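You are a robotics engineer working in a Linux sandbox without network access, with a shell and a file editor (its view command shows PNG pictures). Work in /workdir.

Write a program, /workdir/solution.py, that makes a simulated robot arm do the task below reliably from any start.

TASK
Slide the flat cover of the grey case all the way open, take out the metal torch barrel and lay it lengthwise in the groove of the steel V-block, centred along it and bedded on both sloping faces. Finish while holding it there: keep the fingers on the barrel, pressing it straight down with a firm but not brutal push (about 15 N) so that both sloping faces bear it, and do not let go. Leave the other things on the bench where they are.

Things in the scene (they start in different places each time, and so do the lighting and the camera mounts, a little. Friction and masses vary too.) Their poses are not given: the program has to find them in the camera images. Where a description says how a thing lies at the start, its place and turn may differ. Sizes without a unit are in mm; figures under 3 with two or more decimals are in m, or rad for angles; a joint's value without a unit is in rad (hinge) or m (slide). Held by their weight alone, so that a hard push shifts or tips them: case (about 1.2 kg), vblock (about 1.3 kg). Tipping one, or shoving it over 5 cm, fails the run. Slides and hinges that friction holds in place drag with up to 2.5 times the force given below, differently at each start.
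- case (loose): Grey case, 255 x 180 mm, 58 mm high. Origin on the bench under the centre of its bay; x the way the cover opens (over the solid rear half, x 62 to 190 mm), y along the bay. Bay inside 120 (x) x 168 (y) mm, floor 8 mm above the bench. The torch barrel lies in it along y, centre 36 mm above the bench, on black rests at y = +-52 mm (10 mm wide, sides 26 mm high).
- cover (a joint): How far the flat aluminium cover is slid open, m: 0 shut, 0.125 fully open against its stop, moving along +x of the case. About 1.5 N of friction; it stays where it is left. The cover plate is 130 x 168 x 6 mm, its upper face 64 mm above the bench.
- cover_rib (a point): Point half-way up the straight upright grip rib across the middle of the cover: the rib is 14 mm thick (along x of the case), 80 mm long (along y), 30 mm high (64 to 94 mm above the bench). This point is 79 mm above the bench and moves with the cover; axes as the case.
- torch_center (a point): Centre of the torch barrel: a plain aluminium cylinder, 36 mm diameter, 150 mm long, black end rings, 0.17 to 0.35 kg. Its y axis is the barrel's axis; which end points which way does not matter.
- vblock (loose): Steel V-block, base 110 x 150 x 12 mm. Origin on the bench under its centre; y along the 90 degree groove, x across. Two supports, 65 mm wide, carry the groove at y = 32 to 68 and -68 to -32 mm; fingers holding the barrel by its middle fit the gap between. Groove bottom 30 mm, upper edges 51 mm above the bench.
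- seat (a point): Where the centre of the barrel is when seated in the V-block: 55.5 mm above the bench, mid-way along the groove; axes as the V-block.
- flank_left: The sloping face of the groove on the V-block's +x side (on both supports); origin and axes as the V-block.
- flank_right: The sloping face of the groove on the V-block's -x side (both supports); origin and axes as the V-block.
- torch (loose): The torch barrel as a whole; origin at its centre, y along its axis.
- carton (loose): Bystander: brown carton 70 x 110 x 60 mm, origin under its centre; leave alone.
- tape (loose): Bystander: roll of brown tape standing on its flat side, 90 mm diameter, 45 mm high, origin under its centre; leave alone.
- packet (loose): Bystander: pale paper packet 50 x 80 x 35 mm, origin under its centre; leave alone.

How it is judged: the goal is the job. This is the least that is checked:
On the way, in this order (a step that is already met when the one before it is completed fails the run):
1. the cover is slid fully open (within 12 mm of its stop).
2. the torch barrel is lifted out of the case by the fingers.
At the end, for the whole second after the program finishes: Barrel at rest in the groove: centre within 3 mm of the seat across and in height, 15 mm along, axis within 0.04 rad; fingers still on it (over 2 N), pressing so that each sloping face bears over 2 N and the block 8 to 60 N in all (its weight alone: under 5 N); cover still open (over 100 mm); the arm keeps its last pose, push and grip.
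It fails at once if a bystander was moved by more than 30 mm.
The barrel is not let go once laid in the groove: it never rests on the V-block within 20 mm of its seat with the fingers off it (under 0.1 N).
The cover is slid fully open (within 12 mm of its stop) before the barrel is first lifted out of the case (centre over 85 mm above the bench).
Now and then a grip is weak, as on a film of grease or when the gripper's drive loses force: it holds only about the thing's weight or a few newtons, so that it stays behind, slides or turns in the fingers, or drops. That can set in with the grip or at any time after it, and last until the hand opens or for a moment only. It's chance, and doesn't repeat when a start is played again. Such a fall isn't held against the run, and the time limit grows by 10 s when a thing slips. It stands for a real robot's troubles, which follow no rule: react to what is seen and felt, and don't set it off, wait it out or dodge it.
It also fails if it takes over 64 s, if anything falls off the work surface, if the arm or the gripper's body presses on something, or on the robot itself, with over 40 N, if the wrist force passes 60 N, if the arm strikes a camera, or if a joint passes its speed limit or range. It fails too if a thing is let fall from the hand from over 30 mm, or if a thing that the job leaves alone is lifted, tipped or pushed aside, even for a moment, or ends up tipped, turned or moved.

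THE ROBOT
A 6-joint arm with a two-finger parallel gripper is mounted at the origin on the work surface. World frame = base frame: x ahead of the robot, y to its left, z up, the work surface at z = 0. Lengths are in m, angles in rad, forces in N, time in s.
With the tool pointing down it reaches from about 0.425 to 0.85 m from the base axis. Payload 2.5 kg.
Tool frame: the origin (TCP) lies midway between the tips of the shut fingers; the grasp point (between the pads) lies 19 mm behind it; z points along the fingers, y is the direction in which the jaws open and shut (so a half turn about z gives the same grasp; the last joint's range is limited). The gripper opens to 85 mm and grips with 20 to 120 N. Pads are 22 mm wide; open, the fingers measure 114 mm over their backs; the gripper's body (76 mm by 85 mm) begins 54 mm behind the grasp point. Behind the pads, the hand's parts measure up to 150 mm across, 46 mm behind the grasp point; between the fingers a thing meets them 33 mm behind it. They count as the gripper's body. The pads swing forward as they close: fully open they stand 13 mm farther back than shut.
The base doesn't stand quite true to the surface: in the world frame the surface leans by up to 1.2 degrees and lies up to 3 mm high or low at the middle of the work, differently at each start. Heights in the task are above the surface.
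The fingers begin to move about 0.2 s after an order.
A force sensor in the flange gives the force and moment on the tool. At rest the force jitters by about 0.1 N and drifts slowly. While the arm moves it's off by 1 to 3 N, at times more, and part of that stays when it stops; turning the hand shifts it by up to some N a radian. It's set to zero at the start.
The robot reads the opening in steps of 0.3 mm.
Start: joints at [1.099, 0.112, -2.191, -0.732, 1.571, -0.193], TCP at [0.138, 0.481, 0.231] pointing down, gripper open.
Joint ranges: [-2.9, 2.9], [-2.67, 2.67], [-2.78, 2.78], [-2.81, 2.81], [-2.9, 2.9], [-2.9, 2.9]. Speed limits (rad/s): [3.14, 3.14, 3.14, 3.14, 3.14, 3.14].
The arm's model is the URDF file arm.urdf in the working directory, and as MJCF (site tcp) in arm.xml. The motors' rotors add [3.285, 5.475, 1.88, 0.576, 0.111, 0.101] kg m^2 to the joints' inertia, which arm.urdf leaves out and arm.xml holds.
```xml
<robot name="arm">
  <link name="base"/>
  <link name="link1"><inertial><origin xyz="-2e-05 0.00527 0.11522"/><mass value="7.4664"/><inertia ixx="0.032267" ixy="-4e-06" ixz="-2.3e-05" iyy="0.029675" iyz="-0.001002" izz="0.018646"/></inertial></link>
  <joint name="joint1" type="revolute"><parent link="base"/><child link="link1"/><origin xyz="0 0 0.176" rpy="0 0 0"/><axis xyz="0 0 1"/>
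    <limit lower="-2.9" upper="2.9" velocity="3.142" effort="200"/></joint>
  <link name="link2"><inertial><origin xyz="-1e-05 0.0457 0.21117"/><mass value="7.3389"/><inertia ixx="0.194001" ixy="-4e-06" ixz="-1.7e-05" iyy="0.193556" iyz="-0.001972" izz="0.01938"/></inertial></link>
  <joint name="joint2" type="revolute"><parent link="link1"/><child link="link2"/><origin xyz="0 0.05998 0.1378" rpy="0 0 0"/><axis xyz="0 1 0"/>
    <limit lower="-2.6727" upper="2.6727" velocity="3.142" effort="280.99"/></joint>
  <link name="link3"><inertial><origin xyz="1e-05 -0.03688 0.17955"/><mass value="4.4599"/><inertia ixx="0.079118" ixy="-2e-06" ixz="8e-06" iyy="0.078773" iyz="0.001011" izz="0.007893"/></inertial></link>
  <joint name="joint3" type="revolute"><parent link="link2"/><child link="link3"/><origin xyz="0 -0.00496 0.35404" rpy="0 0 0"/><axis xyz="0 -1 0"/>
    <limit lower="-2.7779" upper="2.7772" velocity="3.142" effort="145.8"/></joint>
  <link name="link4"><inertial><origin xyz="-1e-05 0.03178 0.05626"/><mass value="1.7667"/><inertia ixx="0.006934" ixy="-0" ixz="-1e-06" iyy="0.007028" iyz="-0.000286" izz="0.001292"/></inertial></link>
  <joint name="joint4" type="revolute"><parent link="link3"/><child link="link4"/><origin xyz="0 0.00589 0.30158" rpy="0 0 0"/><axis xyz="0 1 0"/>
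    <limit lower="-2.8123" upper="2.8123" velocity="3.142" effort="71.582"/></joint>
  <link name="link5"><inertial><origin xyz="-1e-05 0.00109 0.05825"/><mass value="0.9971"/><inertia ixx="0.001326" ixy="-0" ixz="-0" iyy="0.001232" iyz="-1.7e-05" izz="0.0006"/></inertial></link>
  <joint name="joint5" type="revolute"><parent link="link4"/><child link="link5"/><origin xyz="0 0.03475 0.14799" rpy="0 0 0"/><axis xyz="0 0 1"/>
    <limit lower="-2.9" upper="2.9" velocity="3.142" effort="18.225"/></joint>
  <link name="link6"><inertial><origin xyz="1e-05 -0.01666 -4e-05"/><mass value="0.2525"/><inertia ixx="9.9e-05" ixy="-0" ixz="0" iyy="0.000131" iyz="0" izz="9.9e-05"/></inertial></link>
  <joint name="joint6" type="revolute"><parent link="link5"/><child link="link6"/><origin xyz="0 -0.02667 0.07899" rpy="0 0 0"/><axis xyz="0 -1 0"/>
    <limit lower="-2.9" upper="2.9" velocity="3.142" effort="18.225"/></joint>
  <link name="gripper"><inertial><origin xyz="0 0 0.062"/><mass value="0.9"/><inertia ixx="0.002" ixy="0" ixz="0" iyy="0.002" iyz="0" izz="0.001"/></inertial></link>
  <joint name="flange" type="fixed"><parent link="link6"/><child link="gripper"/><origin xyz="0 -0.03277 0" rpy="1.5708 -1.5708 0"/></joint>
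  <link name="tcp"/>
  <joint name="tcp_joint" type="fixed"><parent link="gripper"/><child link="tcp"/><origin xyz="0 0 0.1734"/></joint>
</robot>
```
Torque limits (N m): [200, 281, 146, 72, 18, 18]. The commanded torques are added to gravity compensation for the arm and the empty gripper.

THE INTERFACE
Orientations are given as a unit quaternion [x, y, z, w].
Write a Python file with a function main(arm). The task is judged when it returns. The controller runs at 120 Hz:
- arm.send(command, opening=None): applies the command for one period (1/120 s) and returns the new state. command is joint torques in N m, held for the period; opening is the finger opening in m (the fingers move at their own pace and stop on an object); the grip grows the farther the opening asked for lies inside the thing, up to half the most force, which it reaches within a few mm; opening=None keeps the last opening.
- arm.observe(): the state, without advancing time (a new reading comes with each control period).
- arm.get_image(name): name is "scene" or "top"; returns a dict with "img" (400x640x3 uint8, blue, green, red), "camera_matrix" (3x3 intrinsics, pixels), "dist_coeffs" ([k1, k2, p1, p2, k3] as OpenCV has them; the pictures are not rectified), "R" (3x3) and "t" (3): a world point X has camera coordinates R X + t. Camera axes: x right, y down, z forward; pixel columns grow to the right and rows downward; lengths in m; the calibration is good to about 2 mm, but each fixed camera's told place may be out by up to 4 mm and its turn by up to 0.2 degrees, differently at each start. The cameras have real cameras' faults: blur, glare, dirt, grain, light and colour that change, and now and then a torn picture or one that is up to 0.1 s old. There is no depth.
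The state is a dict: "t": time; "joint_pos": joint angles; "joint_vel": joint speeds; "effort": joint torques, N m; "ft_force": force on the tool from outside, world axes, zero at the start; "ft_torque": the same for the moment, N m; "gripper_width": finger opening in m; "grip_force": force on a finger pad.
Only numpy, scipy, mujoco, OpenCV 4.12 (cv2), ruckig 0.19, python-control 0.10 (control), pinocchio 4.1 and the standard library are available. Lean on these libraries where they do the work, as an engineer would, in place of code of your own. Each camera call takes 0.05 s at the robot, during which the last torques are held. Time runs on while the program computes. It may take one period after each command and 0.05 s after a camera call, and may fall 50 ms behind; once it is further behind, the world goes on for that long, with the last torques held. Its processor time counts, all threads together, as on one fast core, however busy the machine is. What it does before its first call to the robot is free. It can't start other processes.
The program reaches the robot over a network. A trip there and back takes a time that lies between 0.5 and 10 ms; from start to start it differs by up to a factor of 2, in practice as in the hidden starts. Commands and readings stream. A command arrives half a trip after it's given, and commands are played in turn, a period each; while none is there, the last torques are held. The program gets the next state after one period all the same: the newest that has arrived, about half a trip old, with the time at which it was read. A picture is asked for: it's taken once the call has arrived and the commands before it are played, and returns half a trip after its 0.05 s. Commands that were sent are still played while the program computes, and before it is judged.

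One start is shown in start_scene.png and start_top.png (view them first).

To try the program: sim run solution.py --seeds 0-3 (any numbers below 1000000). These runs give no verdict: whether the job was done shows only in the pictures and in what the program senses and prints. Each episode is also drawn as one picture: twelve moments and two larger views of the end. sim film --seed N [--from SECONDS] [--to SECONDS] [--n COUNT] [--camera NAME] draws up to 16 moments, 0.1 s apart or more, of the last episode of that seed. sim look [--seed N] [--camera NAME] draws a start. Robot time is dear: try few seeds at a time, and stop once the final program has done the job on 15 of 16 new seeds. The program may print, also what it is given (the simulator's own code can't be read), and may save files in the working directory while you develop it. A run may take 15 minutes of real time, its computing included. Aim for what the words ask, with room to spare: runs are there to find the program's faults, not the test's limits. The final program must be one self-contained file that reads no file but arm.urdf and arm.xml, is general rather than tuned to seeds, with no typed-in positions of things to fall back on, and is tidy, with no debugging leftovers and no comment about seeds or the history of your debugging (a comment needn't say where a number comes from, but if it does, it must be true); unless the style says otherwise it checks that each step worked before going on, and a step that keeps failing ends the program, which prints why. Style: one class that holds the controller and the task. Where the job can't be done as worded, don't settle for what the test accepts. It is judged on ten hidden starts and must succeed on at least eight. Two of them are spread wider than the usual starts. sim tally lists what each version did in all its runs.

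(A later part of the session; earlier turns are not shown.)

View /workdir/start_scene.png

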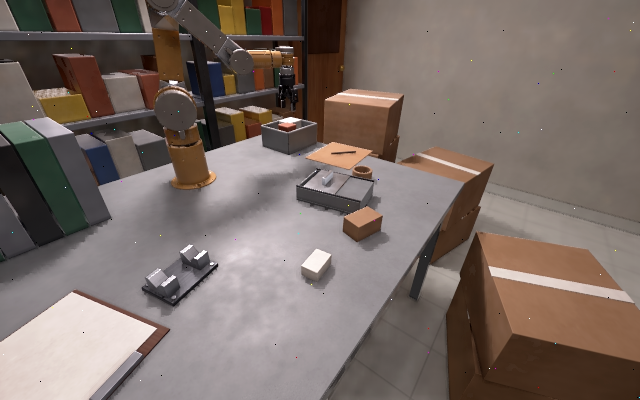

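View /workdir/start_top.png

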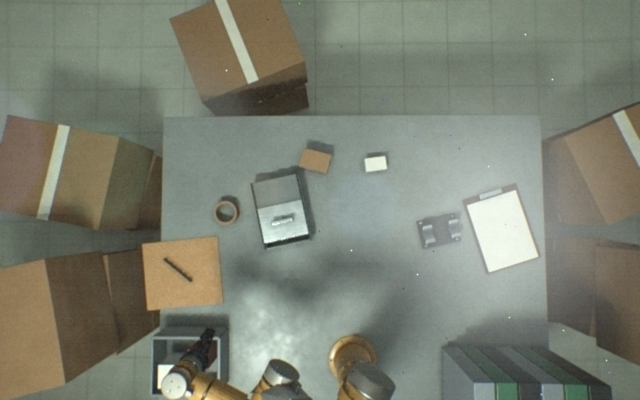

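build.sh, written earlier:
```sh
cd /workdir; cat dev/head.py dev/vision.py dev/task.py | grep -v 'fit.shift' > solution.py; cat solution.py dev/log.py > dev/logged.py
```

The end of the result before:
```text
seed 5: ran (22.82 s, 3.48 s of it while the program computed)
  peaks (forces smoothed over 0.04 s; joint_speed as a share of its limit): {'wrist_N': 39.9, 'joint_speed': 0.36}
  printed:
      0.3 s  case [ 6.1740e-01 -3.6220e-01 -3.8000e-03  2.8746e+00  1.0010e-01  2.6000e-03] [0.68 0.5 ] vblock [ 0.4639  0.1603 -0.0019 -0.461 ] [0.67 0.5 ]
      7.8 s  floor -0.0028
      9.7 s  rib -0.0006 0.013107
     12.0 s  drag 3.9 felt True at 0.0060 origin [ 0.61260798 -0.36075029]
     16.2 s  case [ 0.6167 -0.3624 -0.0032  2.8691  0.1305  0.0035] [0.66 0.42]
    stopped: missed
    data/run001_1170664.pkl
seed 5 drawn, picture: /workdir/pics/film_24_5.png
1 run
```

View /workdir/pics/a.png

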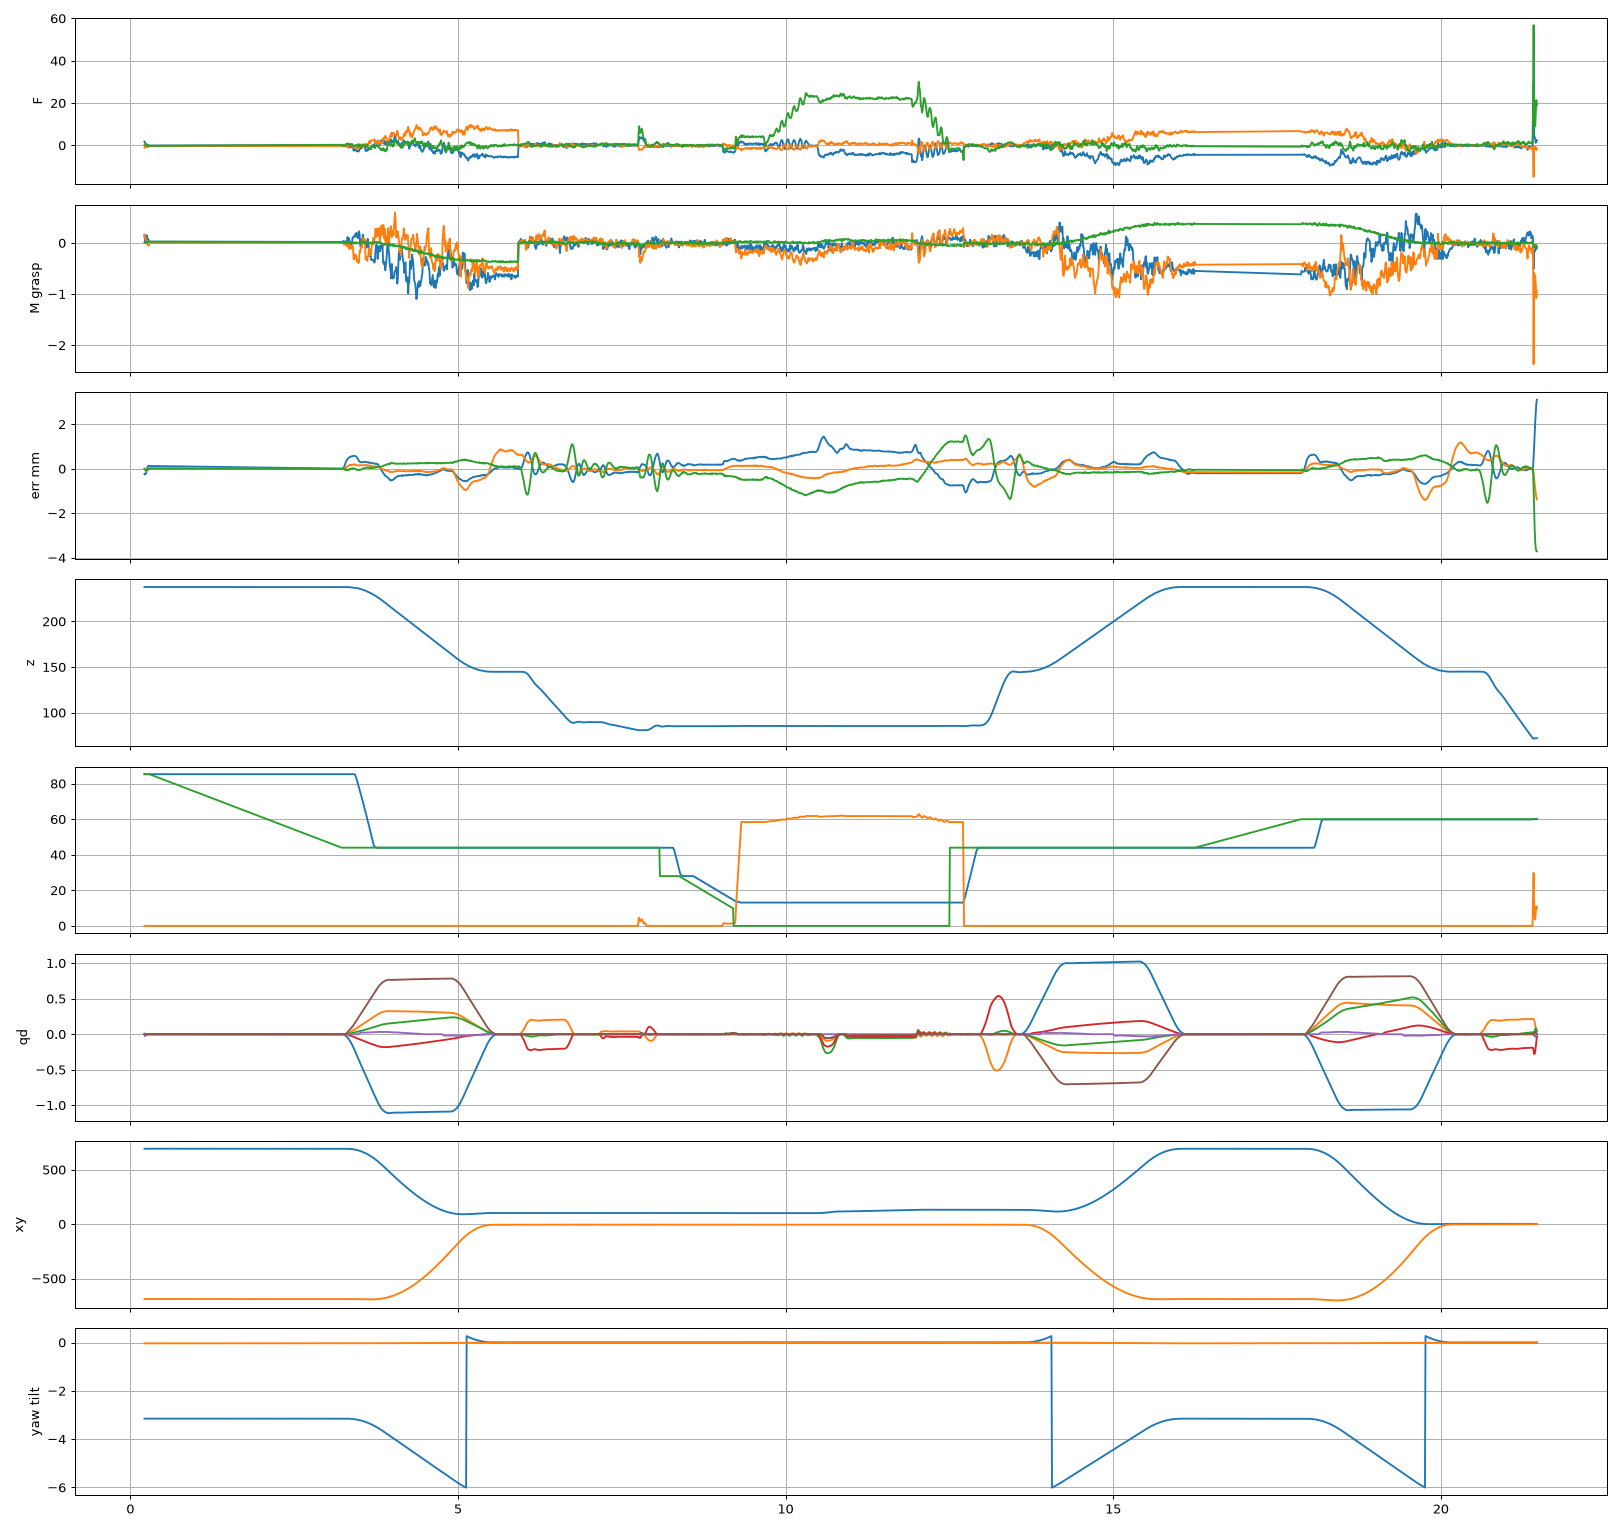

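```bash
cd /workdir; python dev/plot.py 1 8.5 13; cat > dev/mock.py <<'E'
import mujoco, numpy as np, re, sys
exec(open('solution.py').read())
np.set_printoptions(precision=4,suppress=True,linewidth=170)
K=[4000,5900,2700,1080,300,300]
class Mock:
    def __init__(s,q0,vpose,mu,mub,tilt=0,delay=3,seed=0,mass=.25):
        x=open('arm.xml').read(); C=TorchJob.COULOMB; V=TorchJob.VISCOUS
        for j in range(6):
            m=re.search(r'<joint name="joint%d" axis="([^"]*)"[^>]*armature="([^"]*)"/>'%(j+1),x)
            x=x.replace(m[0],f'<joint axis="{m[1]}" armature="{m[2]}" frictionloss="{C[j]}" damping="{V[j]}" solreffriction="0.004 1" solimpfriction=".99 .999 .001"/><joint axis="{m[1]}" stiffness="{K[j]}" damping="{K[j]*.002}" armature=".002"/>')
        x=x.replace('<site name="tcp" pos="0 0 0.1734"/>',f'<site name="fl"/><body pos="0 0 .1544" euler="0 {1.5708+tilt} 0"><geom name="b" type="cylinder" size=".018 .075" mass="{mass}" friction="{mu}" solref=".005 1" priority="1"/></body>')
        g=''.join(f'<geom name="f{a}{b}" type="box" size=".015 .018 .005" pos="{a*(.0106+.00354)} {b*.05} {.0406-.00354}" euler="0 {-a*np.pi/4} 0" mass=".05"/>' for a in(1,-1) for b in(1,-1))
        x=x.replace('</worldbody>',f'<geom type="plane" size="2 2 1" friction="{mub}" priority="2"/><body pos="{vpose[0]} {vpose[1]} 0" euler="0 0 {vpose[2]}"><freejoint/><geom type="box" size=".055 .075 .006" pos="0 0 .006" mass="1.1"/>{g}</body></worldbody><option timestep="{1/1200}" integrator="implicitfast" cone="elliptic" impratio="10"/><sensor><force site="fl"/><torque site="fl"/></sensor>')
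        s.m=mujoco.MjModel.from_xml_string(x); s.d=mujoco.MjData(s.m); s.pm=pin.buildModelFromUrdf('arm.urdf'); s.pd=s.pm.createData()
        g=pin.computeGeneralizedGravity(s.pm,s.pd,q0); s.d.qpos[1:12:2]=-g/K; s.d.qpos[0:12:2]=q0+g/K
        s.rng=np.random.default_rng(seed); s.delay=delay; s.u=np.zeros(6); s.noise=np.zeros(6); s.log=[]; mujoco.mj_forward(s.m,s.d); s.g=g; s.last=s.read()
    def read(s):
        d=s.d; R=d.site_xmat[0].reshape(3,3); v=d.qvel[0:12:2]
        s.noise+=-.15*s.noise+s.rng.normal(size=6)*(.06+min(abs(v).max()*2,.3))*np.array([1,1,1,.05,.05,.03])
        return dict(t=d.time,joint_pos=d.qpos[0:12:2]+d.qpos[1:12:2]+s.rng.normal(size=6)*1e-5,joint_vel=v+s.rng.normal(size=6)*4e-4,effort=s.g+s.u,ft_force=-R@d.sensordata[:3]+s.noise[:3],ft_torque=-R@d.sensordata[3:]+s.noise[3:],gripper_width=.0355,grip_force=60)
    def observe(s): return s.last
    def flanks(s):
        f={};o=np.zeros(6)
        for i,c in enumerate(s.d.contact):
            n=s.m.geom(c.geom1).name+s.m.geom(c.geom2).name
            if 'b' in n: mujoco.mj_contactForce(s.m,s.d,i,o); f[n]=f.get(n,0)+o[0]
        return np.array([f.get(f'bf{a}{b}',0) for a in(1,-1) for b in(1,-1)])
    def send(s,u,opening=None):
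        for k in range(10):
            if k==s.delay: s.u=np.array(u)
            if k==10-s.delay: s.last=s.read()
            s.g=pin.computeGeneralizedGravity(s.pm,s.pd,s.d.qpos[0:12:2]+s.d.qpos[1:12:2]); s.d.qfrc_applied[0:12:2]=s.u+s.g
            mujoco.mj_step(s.m,s.d)
        s.log.append(np.r_[s.d.time,s.flanks(),s.rel()]); return s.last
    def rel(s):
        b=s.m.geom('b').id; R=s.d.xmat[-1].reshape(3,3); ax=R.T@s.d.geom_xmat[b].reshape(3,3)[:,2]; ax*=np.sign(ax[1])
        return np.r_[R.T@(s.d.geom_xpos[b]-s.d.xpos[-1])-[0,0,.0555],ax[0],ax[2]]
def trial(xy,yaw,dx,dyaw,mu,mub,tilt,delay,seed=0):
    a=Mock(np.array([1.099,0.112,-2.191,-0.732,1.571,-0.193]),[2,2,0],mu,mub); j=TorchJob(a)
    p=j.above(np.array(xy),yaw); p[2]=.085; q=j.joints_for(p,30)
    a=Mock(q,[xy[0]+dx*np.cos(yaw),xy[1]+dx*np.sin(yaw),yaw+dyaw],mu,mub,tilt,delay,seed)
    TorchJob.find_level=lambda s:(setattr(s.model.gravity,'linear',np.zeros(3)),pin.SE3.Identity())[1]
    j=TorchJob(a); j.goal[4]=0; j.payload=2.5; j.vblock=np.r_[xy,0,yaw]; j.report=lambda t:None; j.wait(.3); j.tare(); v0=a.d.xpos[-1].copy()
    try: r=j.seat()
    except RuntimeError as e: r=e
    T=a.d.time; u=a.u.copy()
    for _ in range(120): a.send(u)
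    L=np.array(a.log); print(xy,dx,dyaw,mu,mub,tilt,delay,'|',r,round(T,1),'flanks',L[-1,1:5].round(1),'minside',min(L[-120:,1:3].sum(1).min(),L[-120:,3:5].sum(1).min()).round(1),'rel',(L[-1,5:]*1e3).round(1),'shove',round(1e3*np.linalg.norm(a.d.xpos[-1]-v0),1)); return L
if __name__=='__main__':
    import matplotlib.pyplot as P
    T=[((.42,.1),.3,.005,.02,.3,.22,0,3),((.6,-.3),-.5,-.007,-.03,.7,.22,0,6),((.5,.2),0,.003,.0,.15,.4,.05,6),((.7,.2),1.2,-.006,.03,.9,.6,-.03,3),((.45,-.2),.1,0.001,0,.5,.3,.15,1)]
    f,ax=P.subplots(len(T),2,figsize=(18,14))
    for i,t in enumerate(T):
        L=trial(*t); ax[i,0].plot(L[:,0],L[:,1:5]); ax[i,1].plot(L[:,0],L[:,5:]*[1e3,1e3,1e3,1e2,1e2]); ax[i,1].set_ylim(-10,10); ax[i,1].grid()
    P.tight_layout();P.savefig('pics/b.png',dpi=90)
E
sed -i 's/^        self.report(f"seat.*//' /dev/null; python dev/mock.py
```

View /workdir/pics/a.png

View /workdir/pics/b.png

```text
(0.42, 0.1) 0.005 0.02 0.3 0.22 0 3 | None 5.7 flanks [7.7 5.6 6.9 6.1] minside 12.4 rel [ 0.   0.  -0.1 -0.  -0. ] shove 0.4
(0.6, -0.3) -0.007 -0.03 0.7 0.22 0 6 | None 5.4 flanks [8.7 3.2 7.7 0. ] minside 7.0 rel [  1.1   1.7   1.  -16.2 -16.3] shove 0.6
(0.5, 0.2) 0.003 0.0 0.15 0.4 0.05 6 | None 5.7 flanks [6.6 5.9 5.6 7.1] minside 12.5 rel [-0.  -0.1 -0.1 -0.   0. ] shove 0.1
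(0.7, 0.2) -0.006 0.03 0.9 0.6 -0.03 3 | None 5.6 flanks [4.1 7.2 0.  0. ] minside 0.0 rel [ 3.8  0.9  3.8 31.1 31.1] shove 0.1
sed: couldn't edit /dev/null: not a regular file
Traceback (most recent call last):
  File "/workdir/dev/mock.py", line 54, in <module>
    L=trial(*t); ax[i,0].plot(L[:,0],L[:,1:5]); ax[i,1].plot(L[:,0],L[:,5:]*[1e3,1e3,1e3,1e2,1e2]); ax[i,1].set_ylim(-10,10); ax[i,1].grid()
  File "/workdir/dev/mock.py", line 43, in trial
    j=TorchJob(a); j.goal[4]=0; j.payload=2.5; j.vblock=np.r_[xy,0,yaw]; j.report=lambda t:None; j.wait(.3); j.tare(); v0=a.d.xpos[-1].copy()
                                                                                                 ~~~~~~^^^^
  File "<string>", line 411, in wait
  File "<string>", line 400, in step
RuntimeError: the move lies beyond the arm's reach
```

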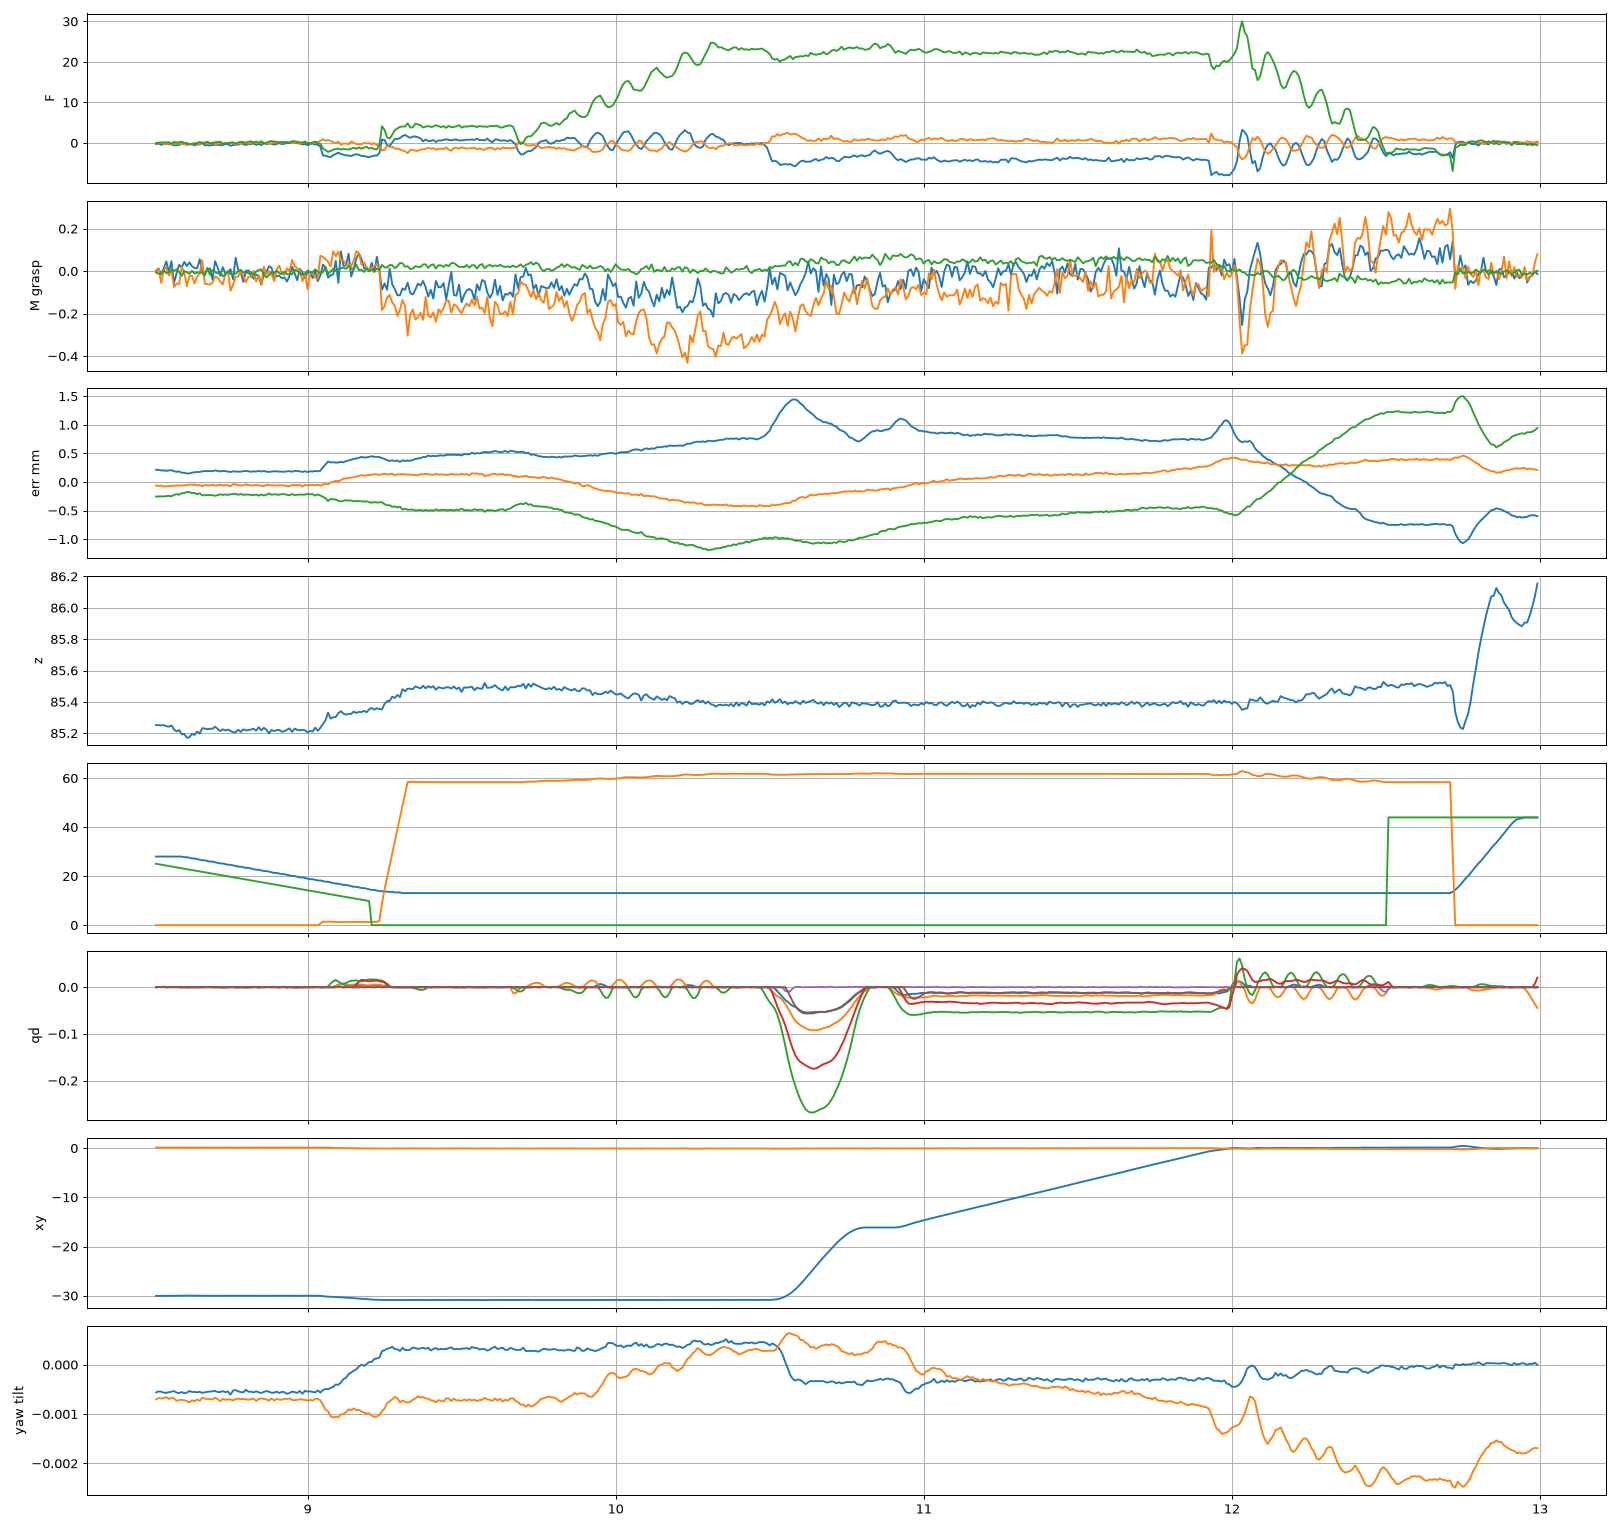

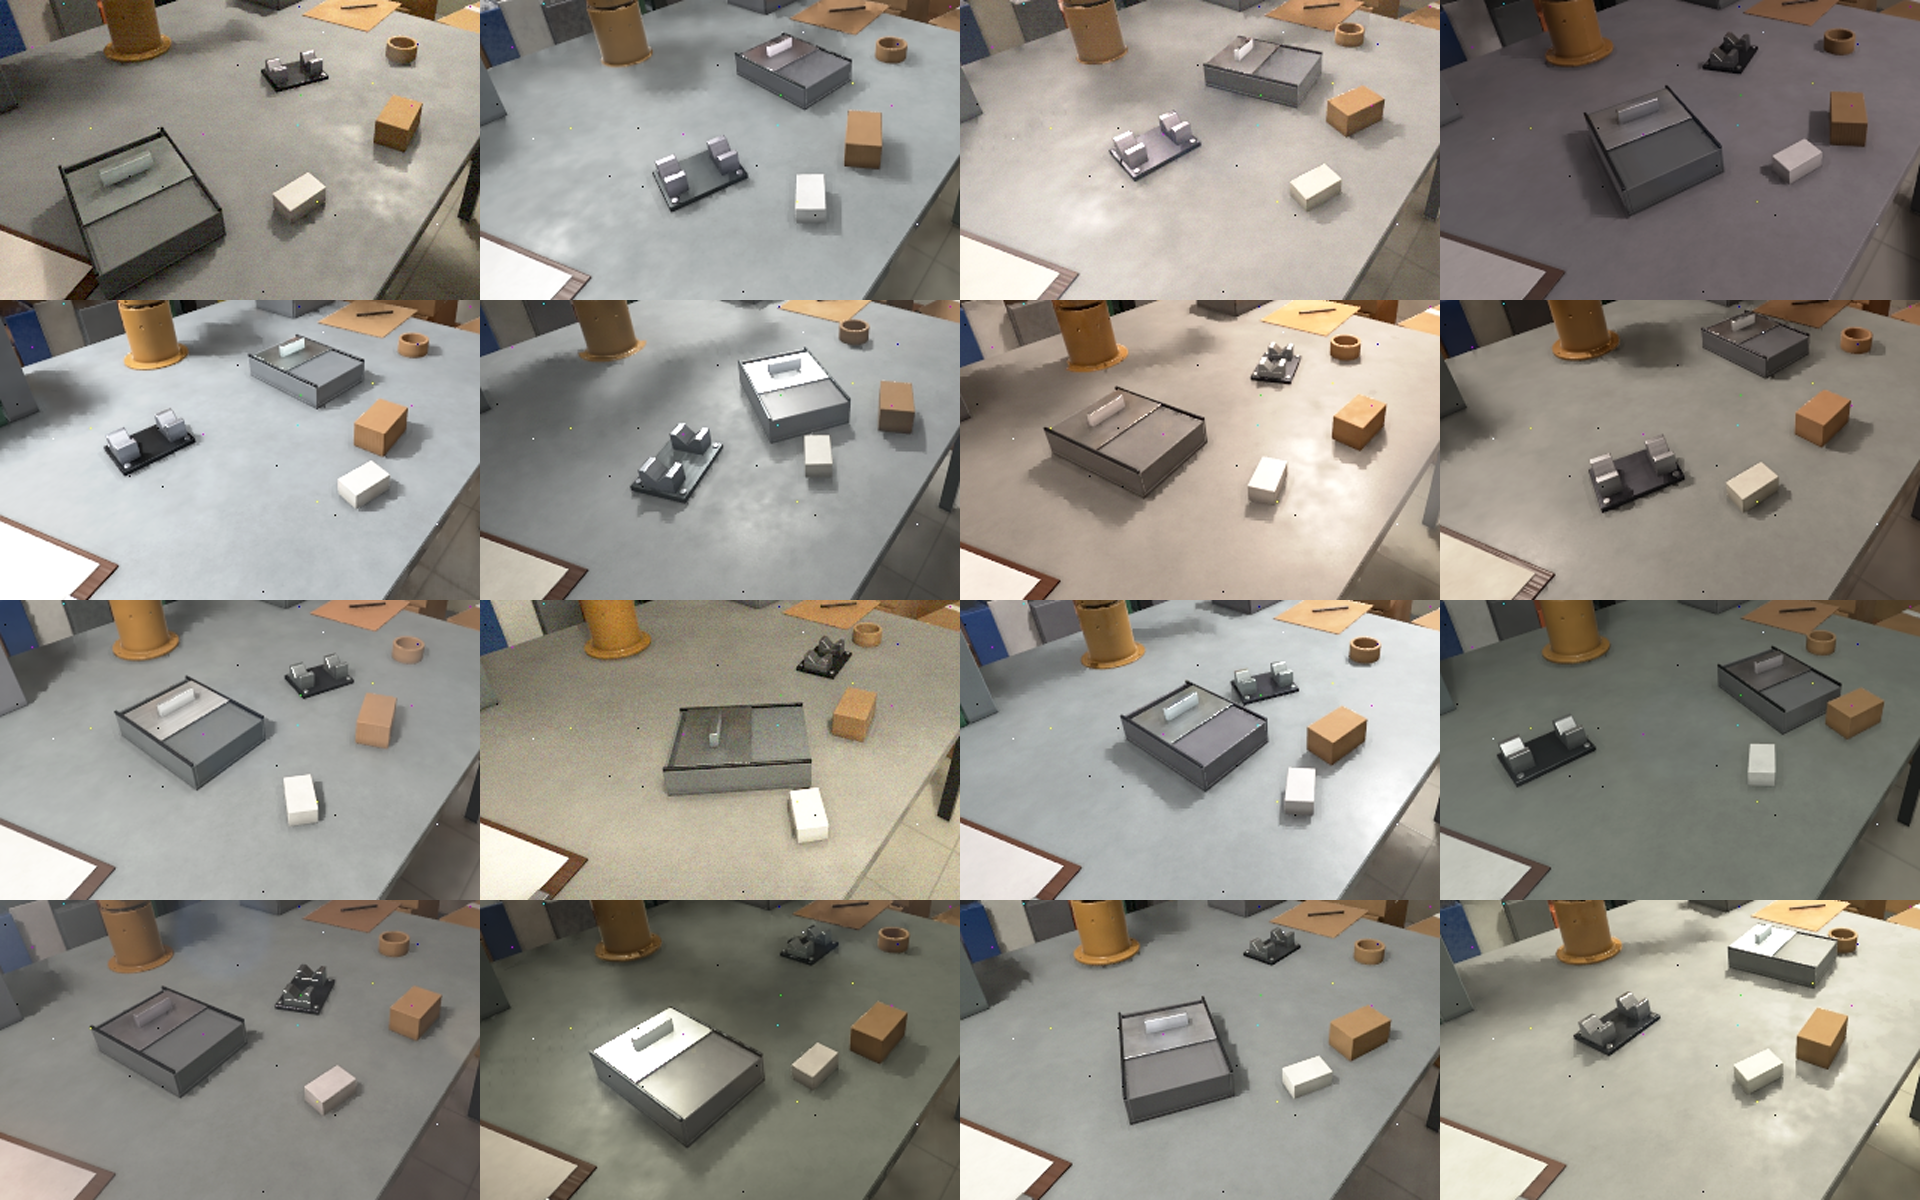

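```bash
cd /workdir; cat > dev/ed.py <<'E'
class Ed:
    def __init__(s,f): s.f=f; s.s=open(f).read()
    def rep(s,a,b):
        assert s.s.count(a)==1,(s.s.count(a),a)
        s.s=s.s.replace(a,b); s.save()
    def between(s,a,b,new):
        i=s.s.index(a); j=s.s.index(b,i) if b else len(s.s); s.s=s.s[:i]+new+s.s[j:]; s.save()
    def save(s): open(s.f,'w').write(s.s)
E
python - <<'E'
import sys; sys.path.insert(0,'dev'); from ed import Ed
e=Ed('dev/task.py')
e.between("    def give_way","    def bear_down",'''    def give_way(self, load, axes=(1, 1, 1, 1, 1), side=0.0, twist=0.0):
        """One period of yielding to what is felt, while exerting a load, side force and twist."""
        def beyond(value, band):
            return value - np.clip(value, -band, band)

        self.load += np.clip(load - self.load, -50 * DT, 35 * DT)
        force, moment = self.wrench()
        speed = np.r_[1.5 * beyond(force[:2] + [side, 0], 0.4), force[2] - self.load] * MM
        spin = [0.12 * beyond(moment[2] + twist, 0.03), 0.1 * beyond(moment[0], 0.15)]
        rate = np.r_[np.clip(speed, -0.015, 0.015), np.clip(spin, -0.15, 0.15)] * axes
        self.yield_rate += 0.1 * (rate - self.yield_rate)
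        self.goal = self.goal + DT * np.r_[turn(self.goal[3]) @ self.yield_rate[:3], self.yield_rate[3:]]
        self.step()

''')
e.rep("        self.load = self.payload = 0.0\n","        self.yield_rate = np.zeros(5)\n        self.load = self.payload = 0.0\n")
e.between("        for load, seconds in ((6","    def run",'''        self.bear_down(6, 0.8)
        for _ in range(6):
            height = self.pose()[2]
            for phase in np.linspace(0, 2 * np.pi, round(1.0 / DT)):
                self.give_way(12, side=4 * np.sin(phase), twist=0.2 * np.sin(2 * phase))
            if height - self.pose()[2] < 0.25 * MM:
                break
        self.bear_down(17.5, 1.0)
        self.report(f"seat {(self.pose()[:3] - self.vblock[:3]) @ turn(self.vblock[3])} {self.pose()[2]-self.floor} {self.pose()[3]-self.vblock[3], self.pose()[4]} {self.wrench()}")
        for _ in range(60):
            self.send(np.zeros(6))
        self.report(f"seat {self.wrench()}")

''')
e.rep("self.move_to_height(centre[2] - self.floor - 1 * MM, 0.1,","self.move_to_height(centre[2] - self.floor - 1 * MM, 0.07,")
e=Ed('dev/vision.py')
e.rep("range(5, 126, 15)","openings")
e.rep("    guesses = []\n","    openings = range(4, 50, 12) if before is None else range(5, 126, 15)\n    guesses = []\n")
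e=Ed('dev/mock.py')
e.rep("q=j.joints_for(p,30)","j.q_ref=np.array([np.arctan2(xy[1],xy[0]),.5,-1.9,-.8,1.57,0]); q=j.joints_for(p,30)")
E
sh dev/build.sh; python dev/mock.py; python dev/tv.py | cut -c1-90
```

View /workdir/pics/b.png

```text
(0.42, 0.1) 0.005 0.02 0.3 0.22 0 3 | None 6.3 flanks [7.1 5.2 6.7 5.5] minside 12.0 rel [ 0.   0.  -0.1 -0.  -0. ] shove 1.2
(0.6, -0.3) -0.007 -0.03 0.7 0.22 0 6 | None 9.0 flanks [7.3 5.1 7.2 5.8] minside 11.8 rel [-0.   1.3 -0.1  0.  -0. ] shove 0.4
(0.5, 0.2) 0.003 0.0 0.15 0.4 0.05 6 | None 7.3 flanks [6.9 5.5 5.6 7.1] minside 12.2 rel [-0.   0.1 -0.1 -0.   0. ] shove 0.1
(0.7, 0.2) -0.006 0.03 0.9 0.6 -0.03 3 | None 10.2 flanks [5.8 6.7 0.  5.8] minside 4.8 rel [0.5 2.3 0.4 7.  7. ] shove 0.2
(0.45, -0.2) 0.001 0 0.5 0.3 0.15 1 | None 8.0 flanks [4.2 8.  4.4 7.9] minside 11.7 rel [-0.  -2.9 -0.1 -0.   0. ] shove 0.2
cap000 1.28 0.78 [493. 255.  -1. -27.  22.   0.] [0.631 0.434] [-0.2 -0.2 -0.3  0.1] [ 450
cap001 1.23 0.74 [ 562. -191.   -5.   23.    0.    0.] [0.697 0.478] [-0.6  0.2 -0.1  0.6]
cap002 1.21 0.71 [ 494. -223.   -4. -289.    4.    0.] [0.575 0.519] [0.1 0.6 0.4 0.5] [ 4
cap003 1.15 0.81 [ 444.   95.    3. -262.   28.    0.] [0.634 0.469] [ 0.  -0.7 -0.5 -0.9]
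cap004 1.2 0.74 [ 490. -328.   -5. -267.   30.    0.] [0.685 0.479] [-0.5  0.2 -0.1  0.4] 
cap005 0.92 0.71 [414. 204.   1. -85.  18.   0.] [0.671 0.444] [-0.1 -0.5 -0.6 -0.6] [ 569
cap006 1.05 0.72 [423. 152.   0. 225.   4.   0.] [0.647 0.419] [ 0.2  0.1  0.2 -0.2] [ 476
cap007 1.03 0.8 [ 462. -161.    0. -367.   12.    0.] [0.677 0.474] [ 0.2 -0.1  0.  -0.3] 
cap008 1.21 0.81 [387. 173.  -3. -66.  16.   0.] [0.666 0.443] [-0.1  0.3  0.2  0.5] [ 385
cap009 1.16 0.69 [ 539.  120.    0. -565.   29.    0.] [0.66  0.548] [ 0.5  0.4  0.6 -0.2]
cap010 1.08 0.68 [ 376. -197.    0.  126.   16.    0.] [0.591 0.409] [ 0.1 -0.1  0.  -0.2]
cap011 0.97 0.71 [341. 285.  -2. -83.  18.   0.] [0.665 0.418] [-0.2 -0.  -0.2  0.2] [ 541
cap012 0.92 0.78 [ 388. -170.   -3.    4.   24.    0.] [0.679 0.611] [-0.3  0.1 -0.1  0.4]
cap013 1.3 0.84 [ 587. -167.   -2.  740.   15.    0.] [0.609 0.471] [-0.4 -0.1 -0.2  0.2] 
cap014 1.22 0.75 [ 458. -121.   -1.   -3.   30.    0.] [0.666 0.516] [-0.8 -0.8 -1.  -0.2]
cap015 1.12 0.67 [ 547.  175.   -4. -268.   26.    0.] [0.668 0.566] [-0.6 -0.1 -0.4  0.7]
cap016 1.12 0.71 [ 366. -203.   -2.   59.   23.    0.] [0.682 0.554] [1.2 0.8 1.2 0.1] [53
cap017 1.09 0.69 [ 497. -241.   -3.   17.    4.    0.] [0.657 0.59 ] [-0.4 -0.1 -0.2  0.2]
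cap018 1.05 0.72 [ 498. -159.    0. -536.   28.    0.] [0.691 0.559] [-0.6 -0.8 -0.8 -0.4]
cap019 1.11 0.72 [441. 280.  -4. 185.   2.   0.] [0.629 0.479] [-0.   0.5  0.4  0.7] [ 383
```

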